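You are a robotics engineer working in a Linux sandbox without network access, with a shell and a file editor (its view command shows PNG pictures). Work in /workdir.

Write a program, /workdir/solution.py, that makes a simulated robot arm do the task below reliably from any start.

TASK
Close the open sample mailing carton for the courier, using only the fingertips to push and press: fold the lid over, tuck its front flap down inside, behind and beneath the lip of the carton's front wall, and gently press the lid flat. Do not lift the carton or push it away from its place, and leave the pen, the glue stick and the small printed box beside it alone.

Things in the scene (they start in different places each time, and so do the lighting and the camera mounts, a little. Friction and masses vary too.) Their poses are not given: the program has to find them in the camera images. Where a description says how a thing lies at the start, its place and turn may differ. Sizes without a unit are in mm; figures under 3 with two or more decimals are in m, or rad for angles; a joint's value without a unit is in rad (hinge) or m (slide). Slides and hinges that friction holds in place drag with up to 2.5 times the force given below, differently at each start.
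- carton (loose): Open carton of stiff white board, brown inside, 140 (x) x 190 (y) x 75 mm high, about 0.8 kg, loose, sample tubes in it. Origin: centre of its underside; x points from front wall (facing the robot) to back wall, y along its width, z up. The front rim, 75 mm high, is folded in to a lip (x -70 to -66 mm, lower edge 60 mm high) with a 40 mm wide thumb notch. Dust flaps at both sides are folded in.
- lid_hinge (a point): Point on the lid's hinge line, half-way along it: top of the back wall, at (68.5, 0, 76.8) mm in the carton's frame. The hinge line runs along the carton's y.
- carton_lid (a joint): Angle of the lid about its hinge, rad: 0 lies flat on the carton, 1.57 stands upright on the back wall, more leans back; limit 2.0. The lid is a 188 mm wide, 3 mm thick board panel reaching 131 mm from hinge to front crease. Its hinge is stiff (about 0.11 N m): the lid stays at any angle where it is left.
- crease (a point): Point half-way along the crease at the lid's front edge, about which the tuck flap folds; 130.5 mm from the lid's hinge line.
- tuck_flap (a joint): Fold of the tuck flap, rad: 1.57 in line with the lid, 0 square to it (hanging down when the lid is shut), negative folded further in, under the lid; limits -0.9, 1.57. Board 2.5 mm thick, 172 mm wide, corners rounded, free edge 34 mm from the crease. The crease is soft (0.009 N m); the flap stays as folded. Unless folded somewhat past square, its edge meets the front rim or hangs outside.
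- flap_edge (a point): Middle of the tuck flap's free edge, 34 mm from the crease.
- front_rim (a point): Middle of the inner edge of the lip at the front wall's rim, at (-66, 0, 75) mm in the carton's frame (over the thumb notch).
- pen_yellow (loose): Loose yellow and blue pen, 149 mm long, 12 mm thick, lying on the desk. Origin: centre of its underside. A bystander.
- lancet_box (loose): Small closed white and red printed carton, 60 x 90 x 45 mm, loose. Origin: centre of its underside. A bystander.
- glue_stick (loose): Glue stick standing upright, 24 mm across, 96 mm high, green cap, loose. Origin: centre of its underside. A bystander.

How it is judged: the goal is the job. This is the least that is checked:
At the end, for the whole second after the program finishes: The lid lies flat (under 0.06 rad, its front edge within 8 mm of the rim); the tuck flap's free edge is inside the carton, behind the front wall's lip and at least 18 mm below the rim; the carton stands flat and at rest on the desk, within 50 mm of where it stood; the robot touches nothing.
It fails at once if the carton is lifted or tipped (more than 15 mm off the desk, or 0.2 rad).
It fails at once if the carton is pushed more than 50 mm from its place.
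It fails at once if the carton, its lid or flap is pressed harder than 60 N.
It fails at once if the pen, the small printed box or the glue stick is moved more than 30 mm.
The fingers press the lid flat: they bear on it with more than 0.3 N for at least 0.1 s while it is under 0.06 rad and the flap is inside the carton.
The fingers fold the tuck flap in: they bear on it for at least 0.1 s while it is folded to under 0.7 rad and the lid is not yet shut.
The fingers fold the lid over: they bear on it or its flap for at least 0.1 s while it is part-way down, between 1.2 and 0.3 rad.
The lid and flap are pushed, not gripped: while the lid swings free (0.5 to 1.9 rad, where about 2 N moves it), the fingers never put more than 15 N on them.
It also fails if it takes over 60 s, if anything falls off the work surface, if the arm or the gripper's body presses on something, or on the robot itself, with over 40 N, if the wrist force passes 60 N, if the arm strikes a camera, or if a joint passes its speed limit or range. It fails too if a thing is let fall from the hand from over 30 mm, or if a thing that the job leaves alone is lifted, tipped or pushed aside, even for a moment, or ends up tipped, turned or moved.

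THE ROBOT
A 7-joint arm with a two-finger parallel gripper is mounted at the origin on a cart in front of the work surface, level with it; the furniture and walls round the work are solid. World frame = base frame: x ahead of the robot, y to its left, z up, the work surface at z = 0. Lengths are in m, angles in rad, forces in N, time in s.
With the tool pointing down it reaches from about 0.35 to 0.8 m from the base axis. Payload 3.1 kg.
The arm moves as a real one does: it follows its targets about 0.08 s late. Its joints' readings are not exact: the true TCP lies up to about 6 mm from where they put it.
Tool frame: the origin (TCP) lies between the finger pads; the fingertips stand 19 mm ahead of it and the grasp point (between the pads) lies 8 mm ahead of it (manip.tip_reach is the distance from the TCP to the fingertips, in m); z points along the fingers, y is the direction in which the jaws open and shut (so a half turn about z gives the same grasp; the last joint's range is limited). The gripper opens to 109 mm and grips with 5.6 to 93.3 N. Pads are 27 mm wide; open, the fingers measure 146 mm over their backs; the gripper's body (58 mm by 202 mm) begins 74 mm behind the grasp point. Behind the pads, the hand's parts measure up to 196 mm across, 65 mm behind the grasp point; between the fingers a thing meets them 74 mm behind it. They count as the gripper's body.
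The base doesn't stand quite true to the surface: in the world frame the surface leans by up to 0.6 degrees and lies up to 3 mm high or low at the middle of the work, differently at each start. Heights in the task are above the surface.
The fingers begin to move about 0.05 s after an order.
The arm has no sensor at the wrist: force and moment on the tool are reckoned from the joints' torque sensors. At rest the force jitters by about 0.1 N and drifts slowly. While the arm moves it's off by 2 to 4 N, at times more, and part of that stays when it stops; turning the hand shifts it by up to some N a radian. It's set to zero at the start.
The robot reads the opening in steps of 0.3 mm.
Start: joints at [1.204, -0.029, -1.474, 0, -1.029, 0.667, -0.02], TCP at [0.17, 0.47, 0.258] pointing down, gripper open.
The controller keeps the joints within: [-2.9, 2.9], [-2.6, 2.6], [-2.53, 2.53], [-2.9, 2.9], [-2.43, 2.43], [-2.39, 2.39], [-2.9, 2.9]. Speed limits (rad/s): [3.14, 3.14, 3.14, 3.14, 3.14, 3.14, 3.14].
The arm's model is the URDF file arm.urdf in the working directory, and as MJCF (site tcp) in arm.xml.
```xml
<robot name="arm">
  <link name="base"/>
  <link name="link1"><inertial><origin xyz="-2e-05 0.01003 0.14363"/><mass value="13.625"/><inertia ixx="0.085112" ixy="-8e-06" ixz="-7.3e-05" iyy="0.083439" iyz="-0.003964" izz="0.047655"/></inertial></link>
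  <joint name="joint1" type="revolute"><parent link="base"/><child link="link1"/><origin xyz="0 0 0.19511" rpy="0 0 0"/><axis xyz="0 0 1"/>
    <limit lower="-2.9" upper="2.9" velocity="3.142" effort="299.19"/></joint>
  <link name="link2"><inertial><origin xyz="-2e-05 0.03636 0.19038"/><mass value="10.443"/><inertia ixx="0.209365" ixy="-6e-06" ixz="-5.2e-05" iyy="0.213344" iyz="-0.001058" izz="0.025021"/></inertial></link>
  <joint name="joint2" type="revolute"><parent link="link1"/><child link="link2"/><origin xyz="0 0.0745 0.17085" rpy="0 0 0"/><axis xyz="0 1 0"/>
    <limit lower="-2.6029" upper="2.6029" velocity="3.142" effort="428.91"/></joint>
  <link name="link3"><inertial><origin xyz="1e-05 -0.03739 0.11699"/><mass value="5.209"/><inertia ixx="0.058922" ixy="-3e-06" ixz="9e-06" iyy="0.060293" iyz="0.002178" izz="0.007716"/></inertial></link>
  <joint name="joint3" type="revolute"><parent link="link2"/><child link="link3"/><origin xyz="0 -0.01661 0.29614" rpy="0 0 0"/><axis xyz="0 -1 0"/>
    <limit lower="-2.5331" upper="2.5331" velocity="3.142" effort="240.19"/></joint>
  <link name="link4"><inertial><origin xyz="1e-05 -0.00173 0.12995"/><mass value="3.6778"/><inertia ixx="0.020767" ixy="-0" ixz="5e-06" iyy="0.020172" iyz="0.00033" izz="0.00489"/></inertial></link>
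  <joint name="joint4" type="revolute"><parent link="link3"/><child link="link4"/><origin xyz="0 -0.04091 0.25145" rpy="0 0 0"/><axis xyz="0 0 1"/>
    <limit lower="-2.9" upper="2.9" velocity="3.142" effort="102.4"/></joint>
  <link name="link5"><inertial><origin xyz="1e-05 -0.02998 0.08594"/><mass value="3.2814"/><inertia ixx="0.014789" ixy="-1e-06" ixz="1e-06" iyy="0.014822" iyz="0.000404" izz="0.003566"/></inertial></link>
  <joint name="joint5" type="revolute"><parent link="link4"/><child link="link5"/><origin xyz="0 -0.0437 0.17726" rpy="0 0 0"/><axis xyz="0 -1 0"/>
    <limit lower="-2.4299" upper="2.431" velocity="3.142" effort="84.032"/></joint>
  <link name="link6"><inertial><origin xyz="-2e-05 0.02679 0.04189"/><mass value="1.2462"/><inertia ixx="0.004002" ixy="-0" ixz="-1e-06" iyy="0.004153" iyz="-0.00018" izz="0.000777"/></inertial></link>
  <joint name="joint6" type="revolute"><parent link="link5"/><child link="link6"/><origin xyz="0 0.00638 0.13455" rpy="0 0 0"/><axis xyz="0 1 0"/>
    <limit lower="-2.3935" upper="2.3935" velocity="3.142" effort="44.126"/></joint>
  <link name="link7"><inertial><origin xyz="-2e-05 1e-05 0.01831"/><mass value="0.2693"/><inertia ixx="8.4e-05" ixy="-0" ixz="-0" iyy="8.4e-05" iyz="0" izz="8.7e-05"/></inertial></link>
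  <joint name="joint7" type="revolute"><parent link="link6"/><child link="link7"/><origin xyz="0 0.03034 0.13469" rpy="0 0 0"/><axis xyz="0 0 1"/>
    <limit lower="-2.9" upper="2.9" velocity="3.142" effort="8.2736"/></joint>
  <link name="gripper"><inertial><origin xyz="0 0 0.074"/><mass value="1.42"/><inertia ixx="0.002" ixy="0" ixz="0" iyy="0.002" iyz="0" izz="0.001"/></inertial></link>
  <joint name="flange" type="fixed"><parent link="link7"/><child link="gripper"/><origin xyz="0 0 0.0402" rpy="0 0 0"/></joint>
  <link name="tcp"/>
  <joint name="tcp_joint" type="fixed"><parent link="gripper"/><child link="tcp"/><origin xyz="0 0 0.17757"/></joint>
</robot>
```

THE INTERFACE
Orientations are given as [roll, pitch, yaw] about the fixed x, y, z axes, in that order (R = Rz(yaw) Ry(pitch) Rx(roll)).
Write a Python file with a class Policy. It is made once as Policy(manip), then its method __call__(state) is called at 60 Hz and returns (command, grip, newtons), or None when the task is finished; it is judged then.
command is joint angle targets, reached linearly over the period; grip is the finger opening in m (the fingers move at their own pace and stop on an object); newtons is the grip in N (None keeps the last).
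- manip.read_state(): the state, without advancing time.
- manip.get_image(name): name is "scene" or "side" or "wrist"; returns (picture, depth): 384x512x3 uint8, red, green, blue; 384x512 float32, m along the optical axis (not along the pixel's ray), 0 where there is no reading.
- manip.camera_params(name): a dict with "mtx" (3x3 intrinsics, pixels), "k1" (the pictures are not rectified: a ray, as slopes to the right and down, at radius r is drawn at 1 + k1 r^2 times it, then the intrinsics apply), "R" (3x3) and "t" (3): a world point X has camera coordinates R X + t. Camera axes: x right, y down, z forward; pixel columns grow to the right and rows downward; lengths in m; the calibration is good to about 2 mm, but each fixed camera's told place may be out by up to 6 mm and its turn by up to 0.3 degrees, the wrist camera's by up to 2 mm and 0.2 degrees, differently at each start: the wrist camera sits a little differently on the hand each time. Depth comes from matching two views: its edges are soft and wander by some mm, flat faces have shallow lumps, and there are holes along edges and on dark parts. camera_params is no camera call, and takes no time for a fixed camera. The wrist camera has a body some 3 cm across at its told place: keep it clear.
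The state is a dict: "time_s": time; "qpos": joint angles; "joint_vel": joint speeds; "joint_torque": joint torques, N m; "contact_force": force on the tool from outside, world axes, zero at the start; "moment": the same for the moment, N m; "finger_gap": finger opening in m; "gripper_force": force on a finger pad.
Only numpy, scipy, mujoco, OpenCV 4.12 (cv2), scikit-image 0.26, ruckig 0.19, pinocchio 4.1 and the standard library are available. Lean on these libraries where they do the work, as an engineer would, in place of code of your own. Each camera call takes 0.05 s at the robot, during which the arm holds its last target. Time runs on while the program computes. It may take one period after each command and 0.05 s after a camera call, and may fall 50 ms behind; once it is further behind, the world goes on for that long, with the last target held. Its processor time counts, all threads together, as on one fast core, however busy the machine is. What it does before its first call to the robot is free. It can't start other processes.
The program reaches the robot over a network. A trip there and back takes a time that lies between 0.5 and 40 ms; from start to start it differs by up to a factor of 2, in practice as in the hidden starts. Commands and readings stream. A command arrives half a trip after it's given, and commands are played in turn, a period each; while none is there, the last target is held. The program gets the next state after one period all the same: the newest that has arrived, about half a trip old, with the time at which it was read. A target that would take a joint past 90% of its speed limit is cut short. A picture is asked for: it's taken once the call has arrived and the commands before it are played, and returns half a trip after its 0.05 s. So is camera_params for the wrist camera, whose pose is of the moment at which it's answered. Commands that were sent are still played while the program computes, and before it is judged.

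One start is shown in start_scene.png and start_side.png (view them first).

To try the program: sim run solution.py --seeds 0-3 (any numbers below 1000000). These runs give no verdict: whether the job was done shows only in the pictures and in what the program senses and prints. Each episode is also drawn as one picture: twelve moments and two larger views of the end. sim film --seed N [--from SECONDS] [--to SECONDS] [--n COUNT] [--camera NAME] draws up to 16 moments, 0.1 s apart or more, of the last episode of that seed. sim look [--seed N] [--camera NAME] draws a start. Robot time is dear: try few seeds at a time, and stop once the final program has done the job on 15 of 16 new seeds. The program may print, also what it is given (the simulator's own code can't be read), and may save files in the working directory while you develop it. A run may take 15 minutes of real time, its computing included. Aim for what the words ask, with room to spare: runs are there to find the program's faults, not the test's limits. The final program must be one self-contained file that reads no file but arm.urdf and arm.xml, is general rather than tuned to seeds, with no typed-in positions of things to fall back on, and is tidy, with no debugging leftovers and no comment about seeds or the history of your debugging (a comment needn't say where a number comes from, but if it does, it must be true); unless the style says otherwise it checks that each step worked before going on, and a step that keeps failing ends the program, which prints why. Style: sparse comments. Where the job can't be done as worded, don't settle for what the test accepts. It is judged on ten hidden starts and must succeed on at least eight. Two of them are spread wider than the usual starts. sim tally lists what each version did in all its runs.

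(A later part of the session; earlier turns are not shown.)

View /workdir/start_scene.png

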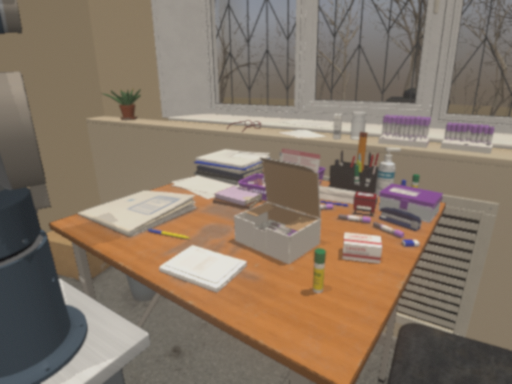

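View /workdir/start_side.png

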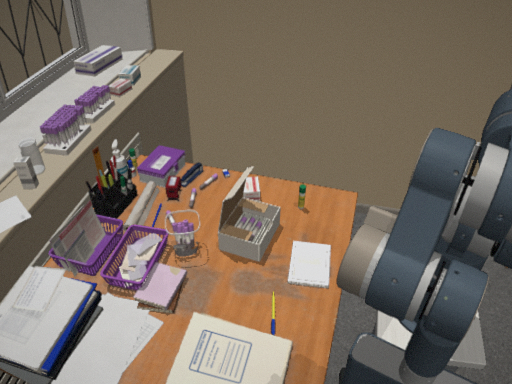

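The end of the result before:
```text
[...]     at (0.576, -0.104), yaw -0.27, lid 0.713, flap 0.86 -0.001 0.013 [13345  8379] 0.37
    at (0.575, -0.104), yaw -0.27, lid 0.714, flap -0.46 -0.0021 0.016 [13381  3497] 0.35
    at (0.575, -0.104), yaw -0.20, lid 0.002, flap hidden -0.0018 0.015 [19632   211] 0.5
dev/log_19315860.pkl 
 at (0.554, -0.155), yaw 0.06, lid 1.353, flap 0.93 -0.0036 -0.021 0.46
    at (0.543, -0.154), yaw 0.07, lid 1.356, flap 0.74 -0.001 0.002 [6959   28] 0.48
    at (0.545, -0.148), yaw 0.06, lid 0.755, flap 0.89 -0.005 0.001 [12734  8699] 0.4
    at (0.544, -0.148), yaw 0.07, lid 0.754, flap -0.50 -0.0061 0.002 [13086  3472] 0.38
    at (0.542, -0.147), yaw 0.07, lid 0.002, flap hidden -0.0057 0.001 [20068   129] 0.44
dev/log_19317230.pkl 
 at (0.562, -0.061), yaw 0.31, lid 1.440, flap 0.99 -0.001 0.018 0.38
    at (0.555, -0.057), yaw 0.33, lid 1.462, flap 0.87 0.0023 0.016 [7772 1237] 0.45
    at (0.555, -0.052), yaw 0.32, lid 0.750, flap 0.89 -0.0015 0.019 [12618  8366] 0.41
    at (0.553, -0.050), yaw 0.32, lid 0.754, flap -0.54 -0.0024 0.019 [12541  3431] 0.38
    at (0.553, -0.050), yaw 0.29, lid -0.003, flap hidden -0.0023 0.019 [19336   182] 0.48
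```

```bash
cd /workdir; sed -n '125,420p' solution.py; sim run solution.py --seeds 100-103
```

```text
    pixels = np.stack([u, v], axis=1).astype(float)[:, None]
    slopes = cv2.undistortPoints(pixels, camera["mtx"], np.array([camera["k1"], 0, 0, 0]))[:, 0]
    rays = np.c_[slopes, np.ones(len(slopes))] @ camera["R"]
    return np.c_[rays * depth[v, u][:, None] - camera["t"] @ camera["R"], rays]


def refine(carton, cloud, scale):
    start = np.array(astuple(carton))
    span = np.array([0.01, 0.01, 0.01, 0.1, 0.1, 0.3, 0.01])
    cloud = cloud[carton.distances(cloud).min(axis=0) < 5 * scale]

    def residuals(v):
        return np.r_[Carton(*v).distances(cloud).min(axis=0), (v - start) / span * scale]

    return Carton(*least_squares(residuals, start, x_scale=span, loss="cauchy",
                                 f_scale=scale, max_nfev=12).x)


def fit_carton(carton, cloud, scales):
    """Search the lid and flap angles, then refine everything, from coarse to fine."""
    cloud = carton.surroundings(cloud, 3000)
    for scale in scales:
        for joint, angles in (("lid", np.arange(0, 2.01, 0.04)), ("flap", np.arange(-0.9, 1.58, 0.08))):
            options = [carton] + [replace(carton, **{joint: a}) for a in angles]
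            carton = max(options, key=lambda c: c.support(cloud, 2 * scale))
        carton = refine(carton, cloud, scale)
    return carton


def find_carton(cloud):
    """Try each tall, lid-sized thing within reach as the lid and keep the best fit."""
    radius = np.hypot(cloud[:, 0], cloud[:, 1])
    cloud = cloud[(cloud[:, 0] > 0.25) & (radius < 0.92)]
    tall = cloud[(cloud[:, 2] > 0.13) & (cloud[:, 2] < 0.19)]
    cells = tuple(((tall[:, :2] + 1) / 0.01).astype(int).T)
    grid = np.zeros((200, 200))
    np.add.at(grid, cells, 1)
    labels, count = ndimage.label(grid >= 2, np.ones((3, 3)))
    fits = []
    for label in range(1, count + 1):
        blob = tall[labels[cells] == label, :2]
        if len(blob) < 60:
            continue
        centre = blob.mean(axis=0)
        back, across = np.linalg.eigh(np.cov(blob.T))[1].T
        if not 0.09 < np.ptp(blob @ across) < 0.3:
            continue
        back = back * np.sign(back @ centre)
        for lid in (1.2, 1.55, 1.9):
            x, y = centre - back * (HINGE[0] - 0.083 / np.tan(lid))
            guess = Carton(x, y, 0, np.arctan2(back[1], back[0]), lid, 1.0)
            fits.append(refine(guess, guess.surroundings(cloud, 1500), 0.006))
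    if not fits:
        raise Failure("no open carton in view")
    raised = cloud[cloud[:, 2] > 0.02]
    return fit_carton(max(fits, key=lambda c: c.support(raised, 0.006)), cloud, (0.003,))


def tip_on_lid(lid, tilt=0.0, gap=0.0):
    """Fingertips with their front corner `gap` off the outer face of the lid."""
    along, out = panel_axes(lid)
    corner = HINGE + LID_LEVER * along + (LID_THICK / 2 + gap) * out
    return (*(corner + PAD_HALF * np.array([np.cos(tilt), np.sin(tilt)])), tilt)


def tip_on_flap(crease, rise, gap=0.0):
    """Fingertips rolling on the flap: flat on its edge above level, back corner on its face below."""
    along, out = panel_axes(rise)
    lever = FLAP_LEN if rise > 0 else FLAP_LEVER
    contact = crease + lever * along + (FLAP_THICK / 2 + gap) * out
    tilt = max(0.0, -rise - 1.25)  # keeps the fingers' sides off the crease
    return (*(contact + (lever - FLAP_LEVER - PAD_HALF) * np.array([np.cos(tilt), np.sin(tilt)])), tilt)


class Arm:
    def __init__(self):
        self.model = mujoco.MjModel.from_xml_path("arm.xml")
        self.data = mujoco.MjData(self.model)
        self.site = self.model.site("tcp").id

    def forward(self, q):
        self.data.qpos[:] = q
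        mujoco.mj_kinematics(self.model, self.data)
        return self.data.site_xpos[self.site].copy(), self.data.site_xmat[self.site].reshape(3, 3).copy()

    def inverse(self, position, rotation, q):
        """Joint angles near `q` for a TCP pose, drifting towards the rest posture."""
        jac = np.zeros((6, 7))
        for i in range(40):
            p, r = self.forward(q)
            error = np.r_[position - p, Rotation.from_matrix(rotation @ r.T).as_rotvec()]
            if i and abs(error).max() < 2e-5:
                if np.all(abs(q) < self.model.jnt_range[:, 1] - 0.05):
                    return q
                break
            mujoco.mj_comPos(self.model, self.data)
            mujoco.mj_jacSite(self.model, self.data, jac[:3], jac[3:], self.site)
            inverse = jac.T @ np.linalg.inv(jac @ jac.T + 1e-6 * np.eye(6))
            dq = inverse @ error
            if i == 0:
                dq += 0.02 * (np.eye(7) - inverse @ jac) @ (REST_POSTURE - q)
            q = q + dq * 0.2 / max(0.2, abs(dq).max())
        raise Failure("the carton is out of the arm's reach")


def ease(duration):
    steps = int(max(duration * np.pi / 2, 0.3) / DT)
    return 0.5 - 0.5 * np.cos(np.pi * np.arange(1, steps + 1) / steps)


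class Policy:
    def __init__(self, manip):
        self.manip = manip
        self.arm = Arm()
        self.forces = deque(maxlen=4)
        self.state = self.q = self.carton = None
        self.flap_aim = FLAP_AIM
        self.script = self.run()

    def __call__(self, state):
        self.state = state
        self.forces.append(state["contact_force"])
        q = next(self.script, None)
        return None if q is None else (q, 0.0, 10.0)

    @property
    def force(self):
        return np.mean(self.forces, axis=0)

    def run(self):
        self.q = np.array(self.state["qpos"])
        try:
            self.carton = find_carton(np.vstack([self.cloud("scene"), self.cloud("side")]))
            yield from self.approach()
            yield from self.achieve("fold the lid over", self.swing_lid,
                                    lambda c: c.lid < LID_AJAR + 0.2)
            yield from self.achieve("fold the flap in", self.fold_flap,
                                    lambda c: c.flap < FLAP_CLEARS_LIP)
            yield from self.achieve("press the lid flat", self.press_lid,
                                    lambda c: c.lid < LID_SHUT)
            print("The carton is closed.")
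        except Failure as failure:
            print("Stopped:", failure)
        yield from self.hold(0.2)

    def achieve(self, name, action, done):
        for _ in range(TRIES):
            if self.state["time_s"] > TIME_LIMIT - 8:
                raise Failure(f"no time left to {name}")
            yield from action()
            yield from self.look(FRONT_VIEW)
            print(f"{name}: carton {self.carton}")
            if done(self.carton):
                return
        raise Failure(f"could not {name} in {TRIES} tries")

    # Sensing

    def cloud(self, camera):
        depth = self.manip.get_image(camera)[1]
        return point_cloud(depth, self.manip.camera_params(camera))

    def look(self, view):
        yield from self.follow([view], 0.3)
        yield from self.hold(0.25)
        cloud = self.cloud("wrist")
        tcp, rotation = self.arm.forward(self.q)
        cloud = cloud[(cloud[:, :3] - tcp) @ rotation[:, 2] > self.manip.tip_reach + 0.005]
        self.carton = fit_carton(self.carton, cloud, (0.003, 0.001))
        if np.sum(self.carton.distances(cloud)[:2].min(axis=0) < 0.002) < 500:
            raise Failure("the wrist camera does not see the lid where it should be")

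    # Motion

    def hold(self, seconds):
        for _ in range(round(seconds / DT)):
            yield self.q

    def tcp_pose(self, tip):
        x, z, tilt = tip
        turn = self.carton.rotation
        rotation = turn @ Rotation.from_euler("y", np.pi - tilt).as_matrix()
        return self.carton.origin + turn @ (x, 0, z) - self.manip.tip_reach * rotation[:, 2], rotation

    def tip(self):
        tcp, rotation = self.arm.forward(self.q)
        x, _, z = self.carton.to_local(tcp + self.manip.tip_reach * rotation[:, 2])
        forward, _, up = rotation[:, 2] @ self.carton.rotation
        return x, z, np.arctan2(forward, -up)

    def trace(self, poses, speed, guarded=False):
        """Move through TCP poses; a guarded move returns False if it meets something firm."""
        positions, rotations = zip(self.arm.forward(self.q), *poses)
        turns = (Rotation.from_matrix(rotations) * Rotation.from_matrix(rotations[0]).inv()).as_rotvec()
        knots = np.c_[positions, turns]
        lengths = np.linalg.norm(np.diff(knots, axis=0) * np.repeat([1, 0.25], 3), axis=1)
        arc = np.r_[0, np.cumsum(lengths + 1e-9)]
        unloaded = self.force
        for s in arc[-1] * ease(arc[-1] / speed):
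            point = np.array([np.interp(s, arc, column) for column in knots.T])
            rotation = Rotation.from_rotvec(point[3:]).as_matrix() @ rotations[0]
            self.q = self.arm.inverse(point[:3], rotation, self.q)
            yield self.q
            if guarded and np.linalg.norm(self.force - unloaded) > BLOCKED_FORCE:
                print("Stroke cut short: unexpected resistance.")
                return False
        return True

    def follow(self, tips, speed, guarded=False):
        return (yield from self.trace([self.tcp_pose(tip) for tip in tips], speed, guarded))

    def rise(self, height):
        x, _, tilt = self.tip()
        yield from self.follow([(x, height, tilt)], 0.2)

    # Steps

    def approach(self):
        tcp, rotation = self.arm.forward(self.q)
        view = INNER_FACE_VIEW if self.carton.lid > np.pi / 2 else OUTER_FACE_VIEW
        tcp[2] = view[1] + 0.05
        yield from self.trace([(tcp, rotation)], 0.3)
        yield from self.follow([view], 0.35)
        yield from self.look(view)
        print(f"found: carton {self.carton}")

    def swing_lid(self):
        lid = self.carton.lid
        # Lean the hand back with the lid, as far as the arm reaches, so that the tips touch first.
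        for tilt in np.arange(np.clip(1.4 - lid, -0.35, 0), 0.25, 0.05):
            x, z, _ = tip_on_lid(lid, tilt, 0.012)
            overhang = (LID_LEN + FLAP_LEN - LID_LEVER) * max(0, np.sin(lid + tilt - np.pi / 2))
            behind = (x + overhang, z, tilt)
            above = (behind[0] - (CLEAR_HEIGHT - z) * np.tan(tilt), CLEAR_HEIGHT, tilt)
            tcp, rotation = self.tcp_pose(above)
            if np.hypot(*(tcp - 0.35 * rotation[:, 2])[:2]) < 0.77:
                break
        yield from self.rise(max(CLEAR_HEIGHT, self.tip()[1]))
        yield from self.follow([above], 0.25)
        yield from self.hold(0.1)
        if (yield from self.follow([behind], 0.12, guarded=True)):
            yield from self.hold(0.15)
            stroke = np.linspace((lid, tilt), (LID_AJAR, 0), 20)
            if (yield from self.follow([tip_on_lid(*s) for s in stroke], 0.08, guarded=True)):
                yield from self.hold(0.15)
        x, z, tilt = self.tip()
        clear = x + 0.012 - (CLEAR_HEIGHT - z) * np.tan(tilt)
        yield from self.follow([(x + 0.012, z + 0.012, tilt), (clear, CLEAR_HEIGHT, tilt)], 0.2)
        yield from self.follow([(FRONT_VIEW[0], CLEAR_HEIGHT, FRONT_VIEW[2])], 0.3)

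    def fold_flap(self):
        crease, start = self.carton.crease, self.carton.flap_rise
        end = self.carton.lid + self.flap_aim - np.pi / 2
        self.flap_aim -= 0.12  # a repeat pushes further
        x, z, _ = ready = tip_on_flap(crease, start, 0.008)
        height = max(z + 0.015, FRONT_VIEW[1])
        yield from self.follow([(x, height, 0)], 0.25)
        yield from self.follow([ready], 0.12)
        yield from self.hold(0.15)
        stroke = [tip_on_flap(crease, rise) for rise in np.linspace(start, end, 24)]
        yield from self.follow(stroke, 0.035, guarded=True)
        yield from self.hold(0.25)
        x, z, tilt = self.tip()
        yield from self.follow([(x - 0.025, z + 0.012, tilt)], 0.1)

    def press_lid(self):
        lid = max(self.carton.lid, 0.06)
        x, z, _ = ready = tip_on_lid(lid, gap=0.01)
        yield from self.follow([(x, max(z + 0.03, self.carton.crease[1] + 0.03), 0)], 0.25)
        yield from self.follow([ready], 0.12)
        yield from self.hold(0.15)
        stroke = [tip_on_lid(a) for a in np.linspace(lid, 0.05, 16)]
        if (yield from self.follow(stroke, 0.06, guarded=True)):
            yield from self.creep_down(0.014)
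        yield from self.rise(self.tip()[1] + 0.05)

    def creep_down(self, travel, speed=0.003):
        """Lower the fingertips until the lid bears on the carton, and dwell there."""
        tcp, rotation = self.arm.forward(self.q)
        yield from self.hold(0.15)
        unloaded = self.force[2]
        for depth in np.arange(0, travel, speed * DT):
            self.q = self.arm.inverse(tcp - (0, 0, depth), rotation, self.q)
            yield self.q
            if self.force[2] - unloaded > PRESS_FORCE:
                break
        yield from self.hold(0.4)
seed 100: ran (24.68 s, 0.74 s of it while the program computed)
  peaks (forces smoothed over 0.04 s; joint_speed as a share of its limit): {'wrist_N': 7.07, 'joint_speed': 0.47}
  printed:
    found: carton at (0.578, 0.047), yaw -0.12, lid 1.738, flap 1.14
    fold the lid over: carton at (0.569, 0.053), yaw -0.06, lid -0.037, flap hidden
    Stopped: the carton is out of the arm's reach
seed 101: ran (26.94 s, 1.12 s of it while the program computed)
  peaks (forces smoothed over 0.04 s; joint_speed as a share of its limit): {'wrist_N': 7.07, 'joint_speed': 0.48}
  printed:
    found: carton at (0.590, -0.020), yaw 0.08, lid 1.459, flap 1.19
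    fold the lid over: carton at (0.590, -0.016), yaw 0.09, lid 0.752, flap 1.23
    fold the flap in: carton at (0.590, -0.016), yaw 0.08, lid 0.752, flap -0.44
    press the lid flat: carton at (0.588, -0.016), yaw 0.09, lid 0.001, flap hidden
    The carton is closed.
seed 102: ran (26.91 s, 1.18 s of it while the program computed)
  peaks (forces smoothed over 0.04 s; joint_speed as a share of its limit): {'wrist_N': 8.65, 'joint_speed': 0.48}
  printed:
    found: carton at (0.557, -0.200), yaw -0.13, lid 1.649, flap 0.89
    fold the lid over: carton at (0.536, -0.198), yaw -0.13, lid 0.874, flap 0.93
    fold the flap in: carton at (0.536, -0.198), yaw -0.12, lid 0.878, flap -0.63
    press the lid flat: carton at (0.536, -0.197), yaw -0.14, lid 0.003, flap hidden
    The carton is closed.
seed 103: ran (27.87 s, 1.13 s of it while the program computed)
  peaks (forces smoothed over 0.04 s; joint_speed as a share of its limit): {'wrist_N': 8.01, 'joint_speed': 0.39}
  printed:
    found: carton at (0.565, -0.185), yaw 0.27, lid 1.733, flap 0.63
    fold the lid over: carton at (0.544, -0.191), yaw 0.26, lid 0.885, flap 0.67
    fold the flap in: carton at (0.544, -0.191), yaw 0.27, lid 0.891, flap -0.50
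    press the lid flat: carton at (0.544, -0.192), yaw 0.24, lid -0.000, flap hidden
    The carton is closed.
seed 100 drawn, picture: /workdir/pics/film_15_100.png
seed 101 drawn, picture: /workdir/pics/film_15_101.png
seed 102 drawn, picture: /workdir/pics/film_15_102.png
seed 103 drawn, picture: /workdir/pics/film_15_103.png
4 run
```

View /workdir/pics/film_15_100.png

```bash
cd /workdir; sim film --seed 100 --from 7 --to 14.5 --n 16 --camera side
```

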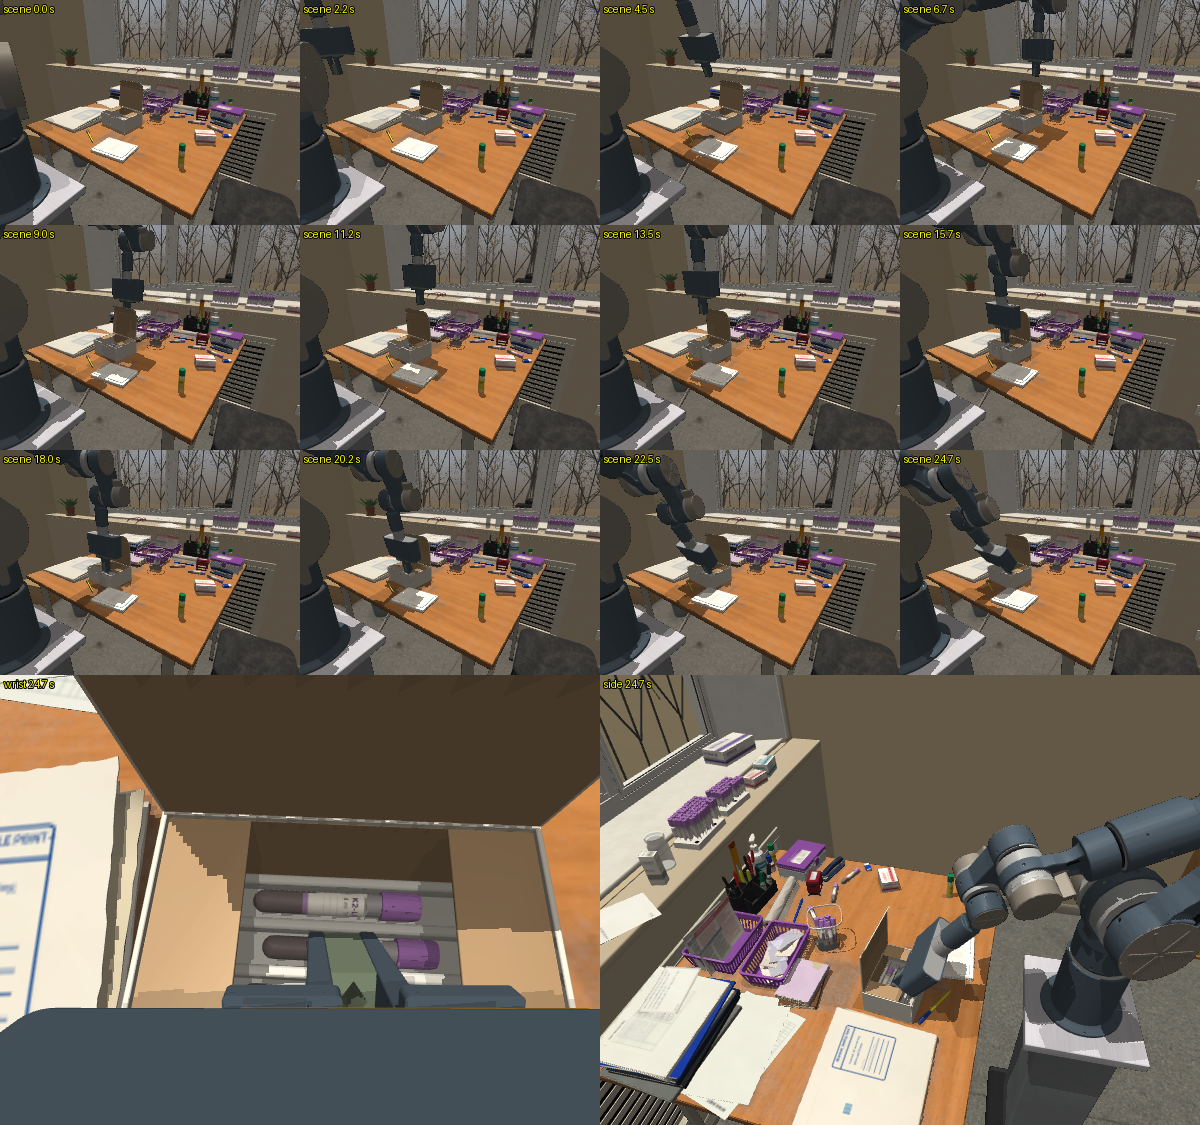

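```text
picture: /workdir/pics/part_1_100.png
```

View /workdir/pics/part_1_100.png

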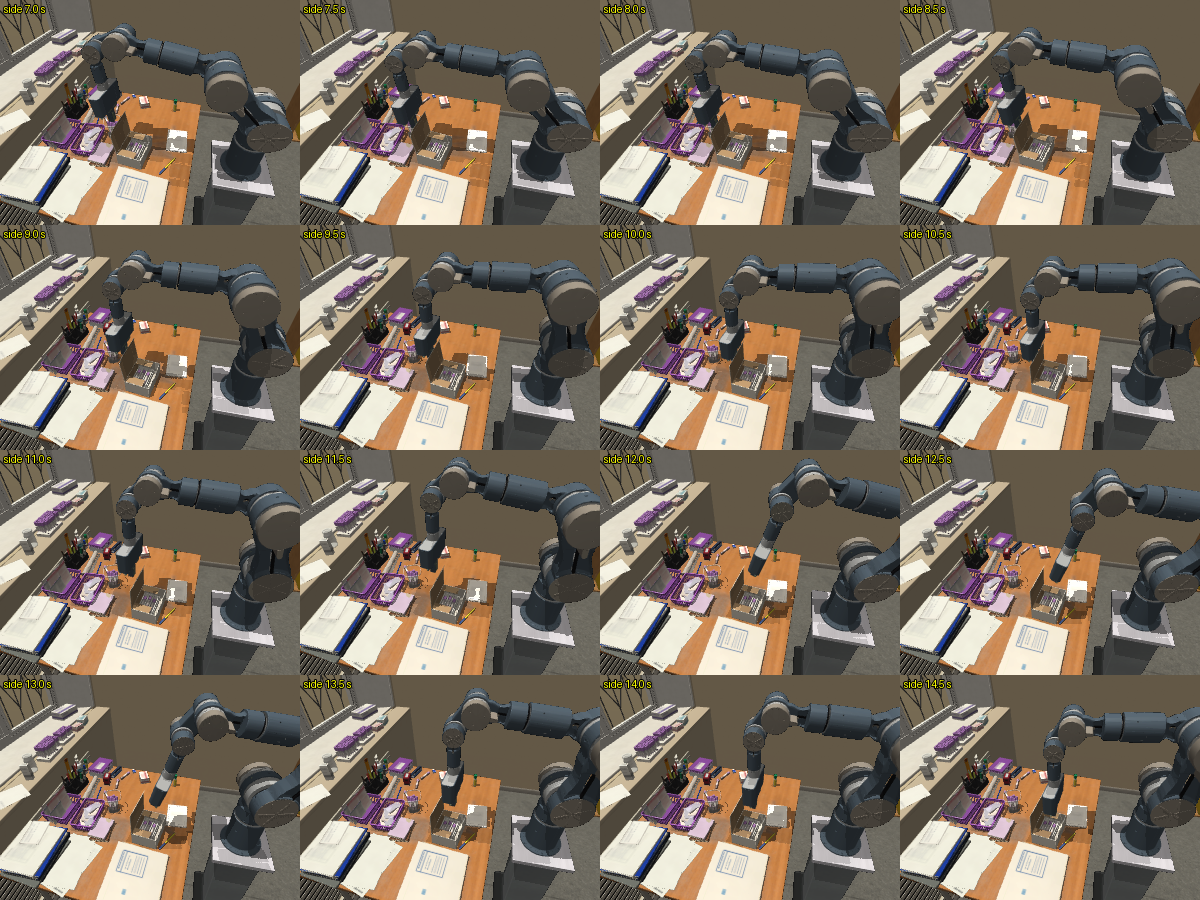

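```bash
cd /workdir; cat > dev/toy.py <<'E'
import numpy as np, mujoco, itertools, sys
from multiprocessing import Pool
H=np.array([.0685,.0768]); 
def ax(a): return np.array([-np.cos(a),np.sin(a)]),np.array([np.sin(a),np.cos(a)])
def sim(path,speed,th,ph,mud,mup,m=.7,tau=.275,err=(0,0)):
    X=f'''<mujoco><compiler angle="radian"/><option timestep="0.001" cone="elliptic" impratio="10" integrator="implicitfast"/><default><geom solref=".005 1"/></default><worldbody>
<geom type="plane" size="1 1 1" friction="{mud}" contype="1" conaffinity="1"/>
<body><freejoint/><geom type="box" size=".07 .095 .0375" pos="0 0 .0375" mass="{m}" friction="{mud}"/>
<body pos=".0685 0 .0768"><joint axis="0 1 0" frictionloss="{tau}" armature="2e-4" solreffriction=".004 1" solimpfriction=".99 .999 .001"/><geom type="box" size=".06525 .094 .0015" pos="-.06525 0 0" mass=".02" contype="2" conaffinity="0" friction="{mup}"/>
<body pos="-.1305 0 0"><joint axis="0 1 0" frictionloss=".015" armature="2e-5" range="-.9 1.57" solreffriction=".004 1" solimpfriction=".99 .999 .001"/><geom type="box" size=".00125 .086 .017" pos="0 0 -.017" mass=".005" contype="2" conaffinity="0" friction="{mup}"/></body></body></body>
<body gravcomp="1"><joint type="slide" axis="1 0 0" name="x"/><joint type="slide" axis="0 0 1" name="z"/><joint axis="0 -1 0" name="t" armature=".1"/><geom name="f" type="box" size=".0128 .017 .038" pos="0 0 .038" mass="5" contype="0" conaffinity="2" friction="{mup}"/></body></worldbody>
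<actuator><position joint="x" kp="10000" kv="500"/><position joint="z" kp="10000" kv="500"/><position joint="t" kp="400" kv="20"/></actuator></mujoco>'''
    M=mujoco.MjModel.from_xml_string(X); D=mujoco.MjData(M); P=np.array(path)+(*err,0)
    D.qpos[7:9]=th,ph; D.qpos[9:]=P[0]; D.ctrl[:]=P[0]
    arc=np.r_[0,np.cumsum(np.linalg.norm(np.diff(P,axis=0)*[1,1,.25],axis=1))]; T=max(.3,arc[-1]/speed*np.pi/2); F=[]; f=np.zeros(6)
    for i in range(int((T+.5)*1000)):
        s=arc[-1]*(.5-.5*np.cos(np.pi*np.clip((i/1000-.1)/T,0,1))); D.ctrl[:]+=(np.array([np.interp(s,arc,c) for c in P.T])-D.ctrl)/30
        mujoco.mj_step(M,D); F.append(np.linalg.norm(D.qfrc_constraint[9:11]))
    return -D.qpos[0]*1000,D.qpos[7],np.convolve(F,np.ones(40)/40).max()
def tip(a,lever,t,gap=0):
    u,n=ax(a); c=H+lever*u+(.0015+gap+(.1305-lever)*np.tan(max(0,a+t-np.pi/2)))*n
    return (*(c+.0135*np.array([np.cos(t),np.sin(t)])),t)
def old(th):
    t=np.clip(1.4-th,-.35,0); return [tip(th,.115,t,.012)]+[tip(a,.115,b) for a,b in np.linspace((th,t),(.75,0),20)]
def wedge(g,slip=.025,tmax=.3,run=.2,l0=.122):
    def p(th):
        t=min(tmax,g+np.pi/2-th); A=np.linspace(th+run,.75,25)
        return [tip(a,l0-slip*max(0,th+.05-a)/(th+.05-.75),t) for a in A]
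    return p
S={'old .08':(old,.08),'old .3':(old,.3),'g0 .08':(wedge(0),.08),'g0 .3':(wedge(0),.3),'g.4 .08':(wedge(.4),.08),'g.4 .2':(wedge(.4),.2),'g.4 .3':(wedge(.4),.3),'g.4 .4':(wedge(.4),.4),'g.55 .3':(wedge(.55,tmax=.45),.3)}
def job(a):
    th,mud,mup=a; return a,[sim(p(th),v,th,1.15,mud,mup) for p,v in S.values()]
if __name__=='__main__':
  print(' '*16,*['%-15s'%k for k in S])
  with Pool(4) as P:
    for a,r in P.map(job,list(itertools.product((1.45,1.74,1.9),(.2,.27,.35),(.4,.8,1.2)))): print('%.2f %.2f %.1f  '%a,*['%4.0f %.2f %4.1f|'%x for x in r])
E
OMP_NUM_THREADS=1 python3 dev/toy.py
```

```text
                 old .08         old .3          g0 .08          g0 .3           g.4 .08         g.4 .2          g.4 .3          g.4 .4          g.55 .3        
1.45 0.20 0.4     53 1.20  1.6|   20 0.89  2.4|   43 1.18  1.8|   19 0.92  2.9|   14 0.87  2.9|   12 0.86  2.8|    8 -0.41  5.3|    5 -0.60  6.0|    0 0.76  2.7|
1.45 0.20 0.8     19 0.88  3.2|    4 0.23  4.9|    1 0.77  3.5|    1 0.76  3.5|    0 0.76  3.5|    0 0.76  3.5|    0 0.76  3.5|    0 0.76  3.5|    0 0.76  3.6|
1.45 0.20 1.2      7 0.80  3.8|    0 0.76  3.7|    0 0.76  4.2|    0 0.76  4.3|    0 0.76  4.2|    0 0.76  4.2|    0 0.76  4.3|    0 0.76  4.2|    0 0.76  5.9|
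1.45 0.27 0.4      5 0.79  2.3|    4 0.21  2.5|    0 0.76  2.7|    0 0.76  2.7|    0 0.76  2.7|    0 0.76  2.7|    0 0.76  2.7|    0 0.76  2.7|    0 0.76  2.7|
1.45 0.27 0.8      0 0.76  2.9|    0 0.76  2.8|    0 0.76  3.5|    0 0.76  3.5|    0 0.76  3.5|    0 0.76  3.5|    0 0.76  3.5|    0 0.76  3.5|    0 0.76  3.6|
1.45 0.27 1.2      0 0.76  3.6|    0 0.76  3.7|    0 0.76  4.2|    0 0.76  4.3|    0 0.76  4.2|    0 0.76  4.2|    0 0.76  4.3|    0 0.76  4.2|    0 0.76  5.9|
1.45 0.35 0.4      0 0.75  2.3|    2 0.20  2.5|    0 0.76  2.7|    0 0.76  2.7|    0 0.76  2.7|    0 0.76  2.7|    0 0.76  2.7|    0 0.76  2.7|    0 0.76  2.7|
1.45 0.35 0.8      0 0.75  2.9|    0 0.76  2.8|    0 0.76  3.5|    0 0.76  3.5|    0 0.76  3.5|    0 0.76  3.5|    0 0.76  3.5|    0 0.76  3.5|    0 0.76  3.6|
1.45 0.35 1.2      0 0.75  3.6|    0 0.76  3.7|    0 0.76  4.2|    0 0.76  4.3|    0 0.76  4.2|    0 0.76  4.2|    0 0.76  4.3|    0 0.76  4.2|    0 0.76  5.9|
1.74 0.20 0.4     84 1.57  0.8|   83 1.57  1.0|   70 1.56  0.7|   63 1.46  1.1|   55 1.34  1.2|   63 1.40  1.7|   51 1.29  1.8|   39 1.14  2.2|   39 1.13  2.5|
1.74 0.20 0.8     77 1.48  1.7|   83 1.56  1.3|   60 1.42  2.0|   57 1.37  2.2|   27 1.00  4.1|   40 1.14  4.2|   17 0.90  3.9|    9 0.83  3.7|    5 0.80  5.3|
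1.74 0.20 1.2     58 1.25  4.8|   78 1.50  2.7|   38 1.12  5.5|   33 1.06  5.4|   11 0.84  4.8|    8 0.82  6.0|    3 0.78  6.6|    2 0.77  6.5|    1 0.76 13.0|
1.74 0.27 0.4     10 0.69  1.5|   58 1.26  2.0|   40 1.14  2.8|   13 0.85  2.9|    0 0.76  2.7|    0 0.76  2.7|    0 0.76  2.7|    0 0.76  2.7|    0 0.76  2.7|
1.74 0.27 0.8      7 0.75  2.9|   21 0.90  3.3|    6 0.80  3.6|    2 0.77  3.5|    0 0.76  3.5|    0 0.76  3.6|    0 0.76  3.7|    0 0.76  3.6|    0 0.76  5.5|
1.74 0.27 1.2      7 0.65  2.7|   10 0.50  2.9|    1 0.76  4.3|    1 0.76  4.3|    0 0.76  6.5|    0 0.76  6.6|    0 0.76  6.7|    0 0.76  6.5|    0 0.76 13.0|
1.74 0.35 0.4      0 0.75  2.3|    0 0.76  1.9|    0 0.76  2.7|    0 0.76  2.7|    0 0.76  2.7|    0 0.76  2.7|    0 0.76  2.7|    0 0.76  2.7|    0 0.76  2.7|
1.74 0.35 0.8      0 0.75  2.9|    0 0.76  2.7|    0 0.76  3.5|    0 0.76  3.5|    0 0.76  3.5|    0 0.76  3.6|    0 0.76  3.7|    0 0.76  3.6|    0 0.76  5.5|
1.74 0.35 1.2      0 0.75  3.6|    0 0.76  3.6|    0 0.76  4.3|    0 0.76  4.3|    0 0.76  6.5|    0 0.76  6.6|    0 0.76  6.7|    0 0.76  6.5|    0 0.76 13.0|
1.90 0.20 0.4     97 1.67  1.2|  102 1.71  1.2|   83 1.76  0.9|   77 1.66  0.5|   80 1.60  0.9|   88 1.67  1.2|   78 1.59  1.4|   64 1.47  1.4|   86 1.58  2.1|
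1.90 0.20 0.8     84 1.57  1.8|  100 1.70  1.4|   77 1.67  1.2|   77 1.66  1.4|   66 1.50  1.7|   81 1.61  2.1|   74 1.56  2.9|   62 1.45  3.1|   81 1.54  3.8|
1.90 0.20 1.2     79 1.51  2.6|   97 1.67  2.0|   73 1.60  2.2|   75 1.64  2.2|   59 1.40  3.7|   75 1.57  3.4|   74 1.56  4.7|   61 1.43  5.4|   80 1.53  6.8|
1.90 0.27 0.4     73 1.43  1.3|   84 1.57  0.9|   64 1.47  1.3|   59 1.40  1.3|   29 1.01  2.9|   49 1.26  2.0|   17 0.89  2.9|    9 0.83  2.8|    8 0.82  2.8|
1.90 0.27 0.8     48 1.15  3.5|   80 1.53  2.1|   33 1.05  4.2|   31 1.03  4.1|   15 0.87  3.8|   16 0.88  3.9|    7 0.81  3.7|    4 0.79  3.6|    6 0.80  4.5|
1.90 0.27 1.2     40 1.06  4.6|   70 1.40  4.5|   23 0.95  5.1|   17 0.89  4.9|   12 0.85  4.7|   13 0.86  4.7|    6 0.80  5.4|    4 0.79  5.8|    8 0.81  9.2|
1.90 0.35 0.4      5 0.79  2.3|    1 0.76  2.1|    0 0.75  2.7|    0 0.76  2.7|    0 0.76  2.7|    0 0.76  2.7|    0 0.76  2.7|    0 0.76  2.7|    0 0.76  2.7|
1.90 0.35 0.8      5 0.78  3.0|    1 0.76  2.8|    0 0.75  3.5|    0 0.76  3.5|    0 0.76  3.5|    0 0.76  3.5|    0 0.76  3.5|    0 0.76  3.5|    0 0.76  5.0|
1.90 0.35 1.2      5 0.78  3.7|    1 0.76  3.6|    0 0.75  4.3|    0 0.76  4.3|    0 0.76  5.7|    0 0.76  6.1|    0 0.76  6.0|    0 0.76  6.0|    0 0.76 12.5|
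```

```bash
cd /workdir; cat solution.py > dev/exp.py; cat >> dev/exp.py <<'E'

def wtip(a,lever,t):
    u,n=panel_axes(a); c=HINGE+lever*u+(.0015+(.1305-lever)*np.tan(max(0,a+t-np.pi/2)))*n
    return (*(c+.0135*np.array([np.cos(t),np.sin(t)])),t)
_P=Policy
class Policy(_P):
    rec=None
    def __call__(s,st):
        if s.rec is not None: s.rec.append(st['contact_force']@s.carton.rotation)
        return super().__call__(st)
    def run(s):
        s.q=np.array(s.state['qpos'])
        s.carton=find_carton(np.vstack([s.cloud("scene"), s.cloud("side")]))
        yield from s.approach()
        th=s.carton.lid; t=.5+np.pi/2-th
        path=[wtip(th+.1-k*.4,.122-.014*k,t) for k in np.linspace(0,1,12)]
        R=[]
        yield from s.follow([(path[0][0]+.01,.27,t)],.25)
        yield from s.follow([(path[0][0]+.01,path[0][1],t)],.12)
        for i in range(2):
            yield from s.follow([path[0]],.1); yield from s.hold(.3); s.rec=[]
            yield from s.follow(path,.035,True); yield from s.hold(.2); R.append(np.array(s.rec)); s.rec=None
            yield from s.follow(path[::-1],.1)
        n=min(map(len,R))//10*10; D=(R[0][:n]-R[1][:n]).reshape(-1,10,3).mean(1)
        print('tilt',t)
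        for d in D: print(d.round(1),'angle off normal %.2f'%(np.arctan2(d[2],d[0])-t))
        yield from s.rise(.285)
        yield from s.look(OUTER_FACE_VIEW); print(s.carton)
E
sim run dev/exp.py --seeds 100,103
```

```text
seed 100: ran (17.23 s, 0.72 s of it while the program computed)
  peaks (forces smoothed over 0.04 s; joint_speed as a share of its limit): {'wrist_N': 7.07, 'joint_speed': 0.53}
  printed:
    found: carton at (0.578, 0.047), yaw -0.12, lid 1.738, flap 1.14
    tilt 0.33245902826623497
    [ 1.4 -1.1 -0.2] angle off normal -0.44
    [ 0.6 -0.5  1.4] angle off normal 0.81
    [-0.6 -0.7 -0.1] angle off normal -3.38
    [ 0.4 -0.4  0.7] angle off normal 0.72
    [ 1.7 -0.3 -0.7] angle off normal -0.72
    [ 2.6  0.4 -0. ] angle off normal -0.34
    [2.4 0.1 1.6] angle off normal 0.26
    [3.3 0.2 4.8] angle off normal 0.64
    [ 3.2 -0.4  5. ] angle off normal 0.67
    [2.4 0.4 5.5] angle off normal 0.82
    [ 2.3 -0.3  4.8] angle off normal 0.78
    [2.9 0.  3.7] angle off normal 0.57
    [2.6 0.4 2.8] angle off normal 0.49
    [2.4 0.3 3.5] angle off normal 0.62
    at (0.565, 0.049), yaw -0.12, lid 1.534, flap 1.06
seed 103: ran (17.89 s, 0.73 s of it while the program computed)
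  peaks (forces smoothed over 0.04 s; joint_speed as a share of its limit): {'wrist_N': 5.9, 'joint_speed': 0.49}
  printed:
    found: carton at (0.565, -0.185), yaw 0.27, lid 1.733, flap 0.63
    tilt 0.33730045261373465
    [ 1.5 -1.1  0.4] angle off normal -0.07
    [ 0.8 -0.4  0.9] angle off normal 0.50
    [ 0.1 -0.6  0.7] angle off normal 1.12
    [-0.2 -0.1 -0.4] angle off normal -2.36
    [ 1.7  0.5 -0.4] angle off normal -0.55
    [2.5 0.8 3.6] angle off normal 0.64
    [2.6 2.1 5. ] angle off normal 0.75
    [1.6 0.1 4.4] angle off normal 0.88
    [ 1.6 -0.1  3.6] angle off normal 0.81
    [ 1.7 -0.3  3.3] angle off normal 0.75
    [ 1.1 -0.8  3.6] angle off normal 0.94
    [ 0.9 -0.2  3.4] angle off normal 0.97
    [1.4 0.2 3.3] angle off normal 0.84
    [1.1 0.4 3.6] angle off normal 0.93
    at (0.566, -0.186), yaw 0.26, lid 1.417, flap 0.57
seed 100 drawn, picture: /workdir/pics/film_17_100.png
seed 103 drawn, picture: /workdir/pics/film_17_103.png
2 run
```

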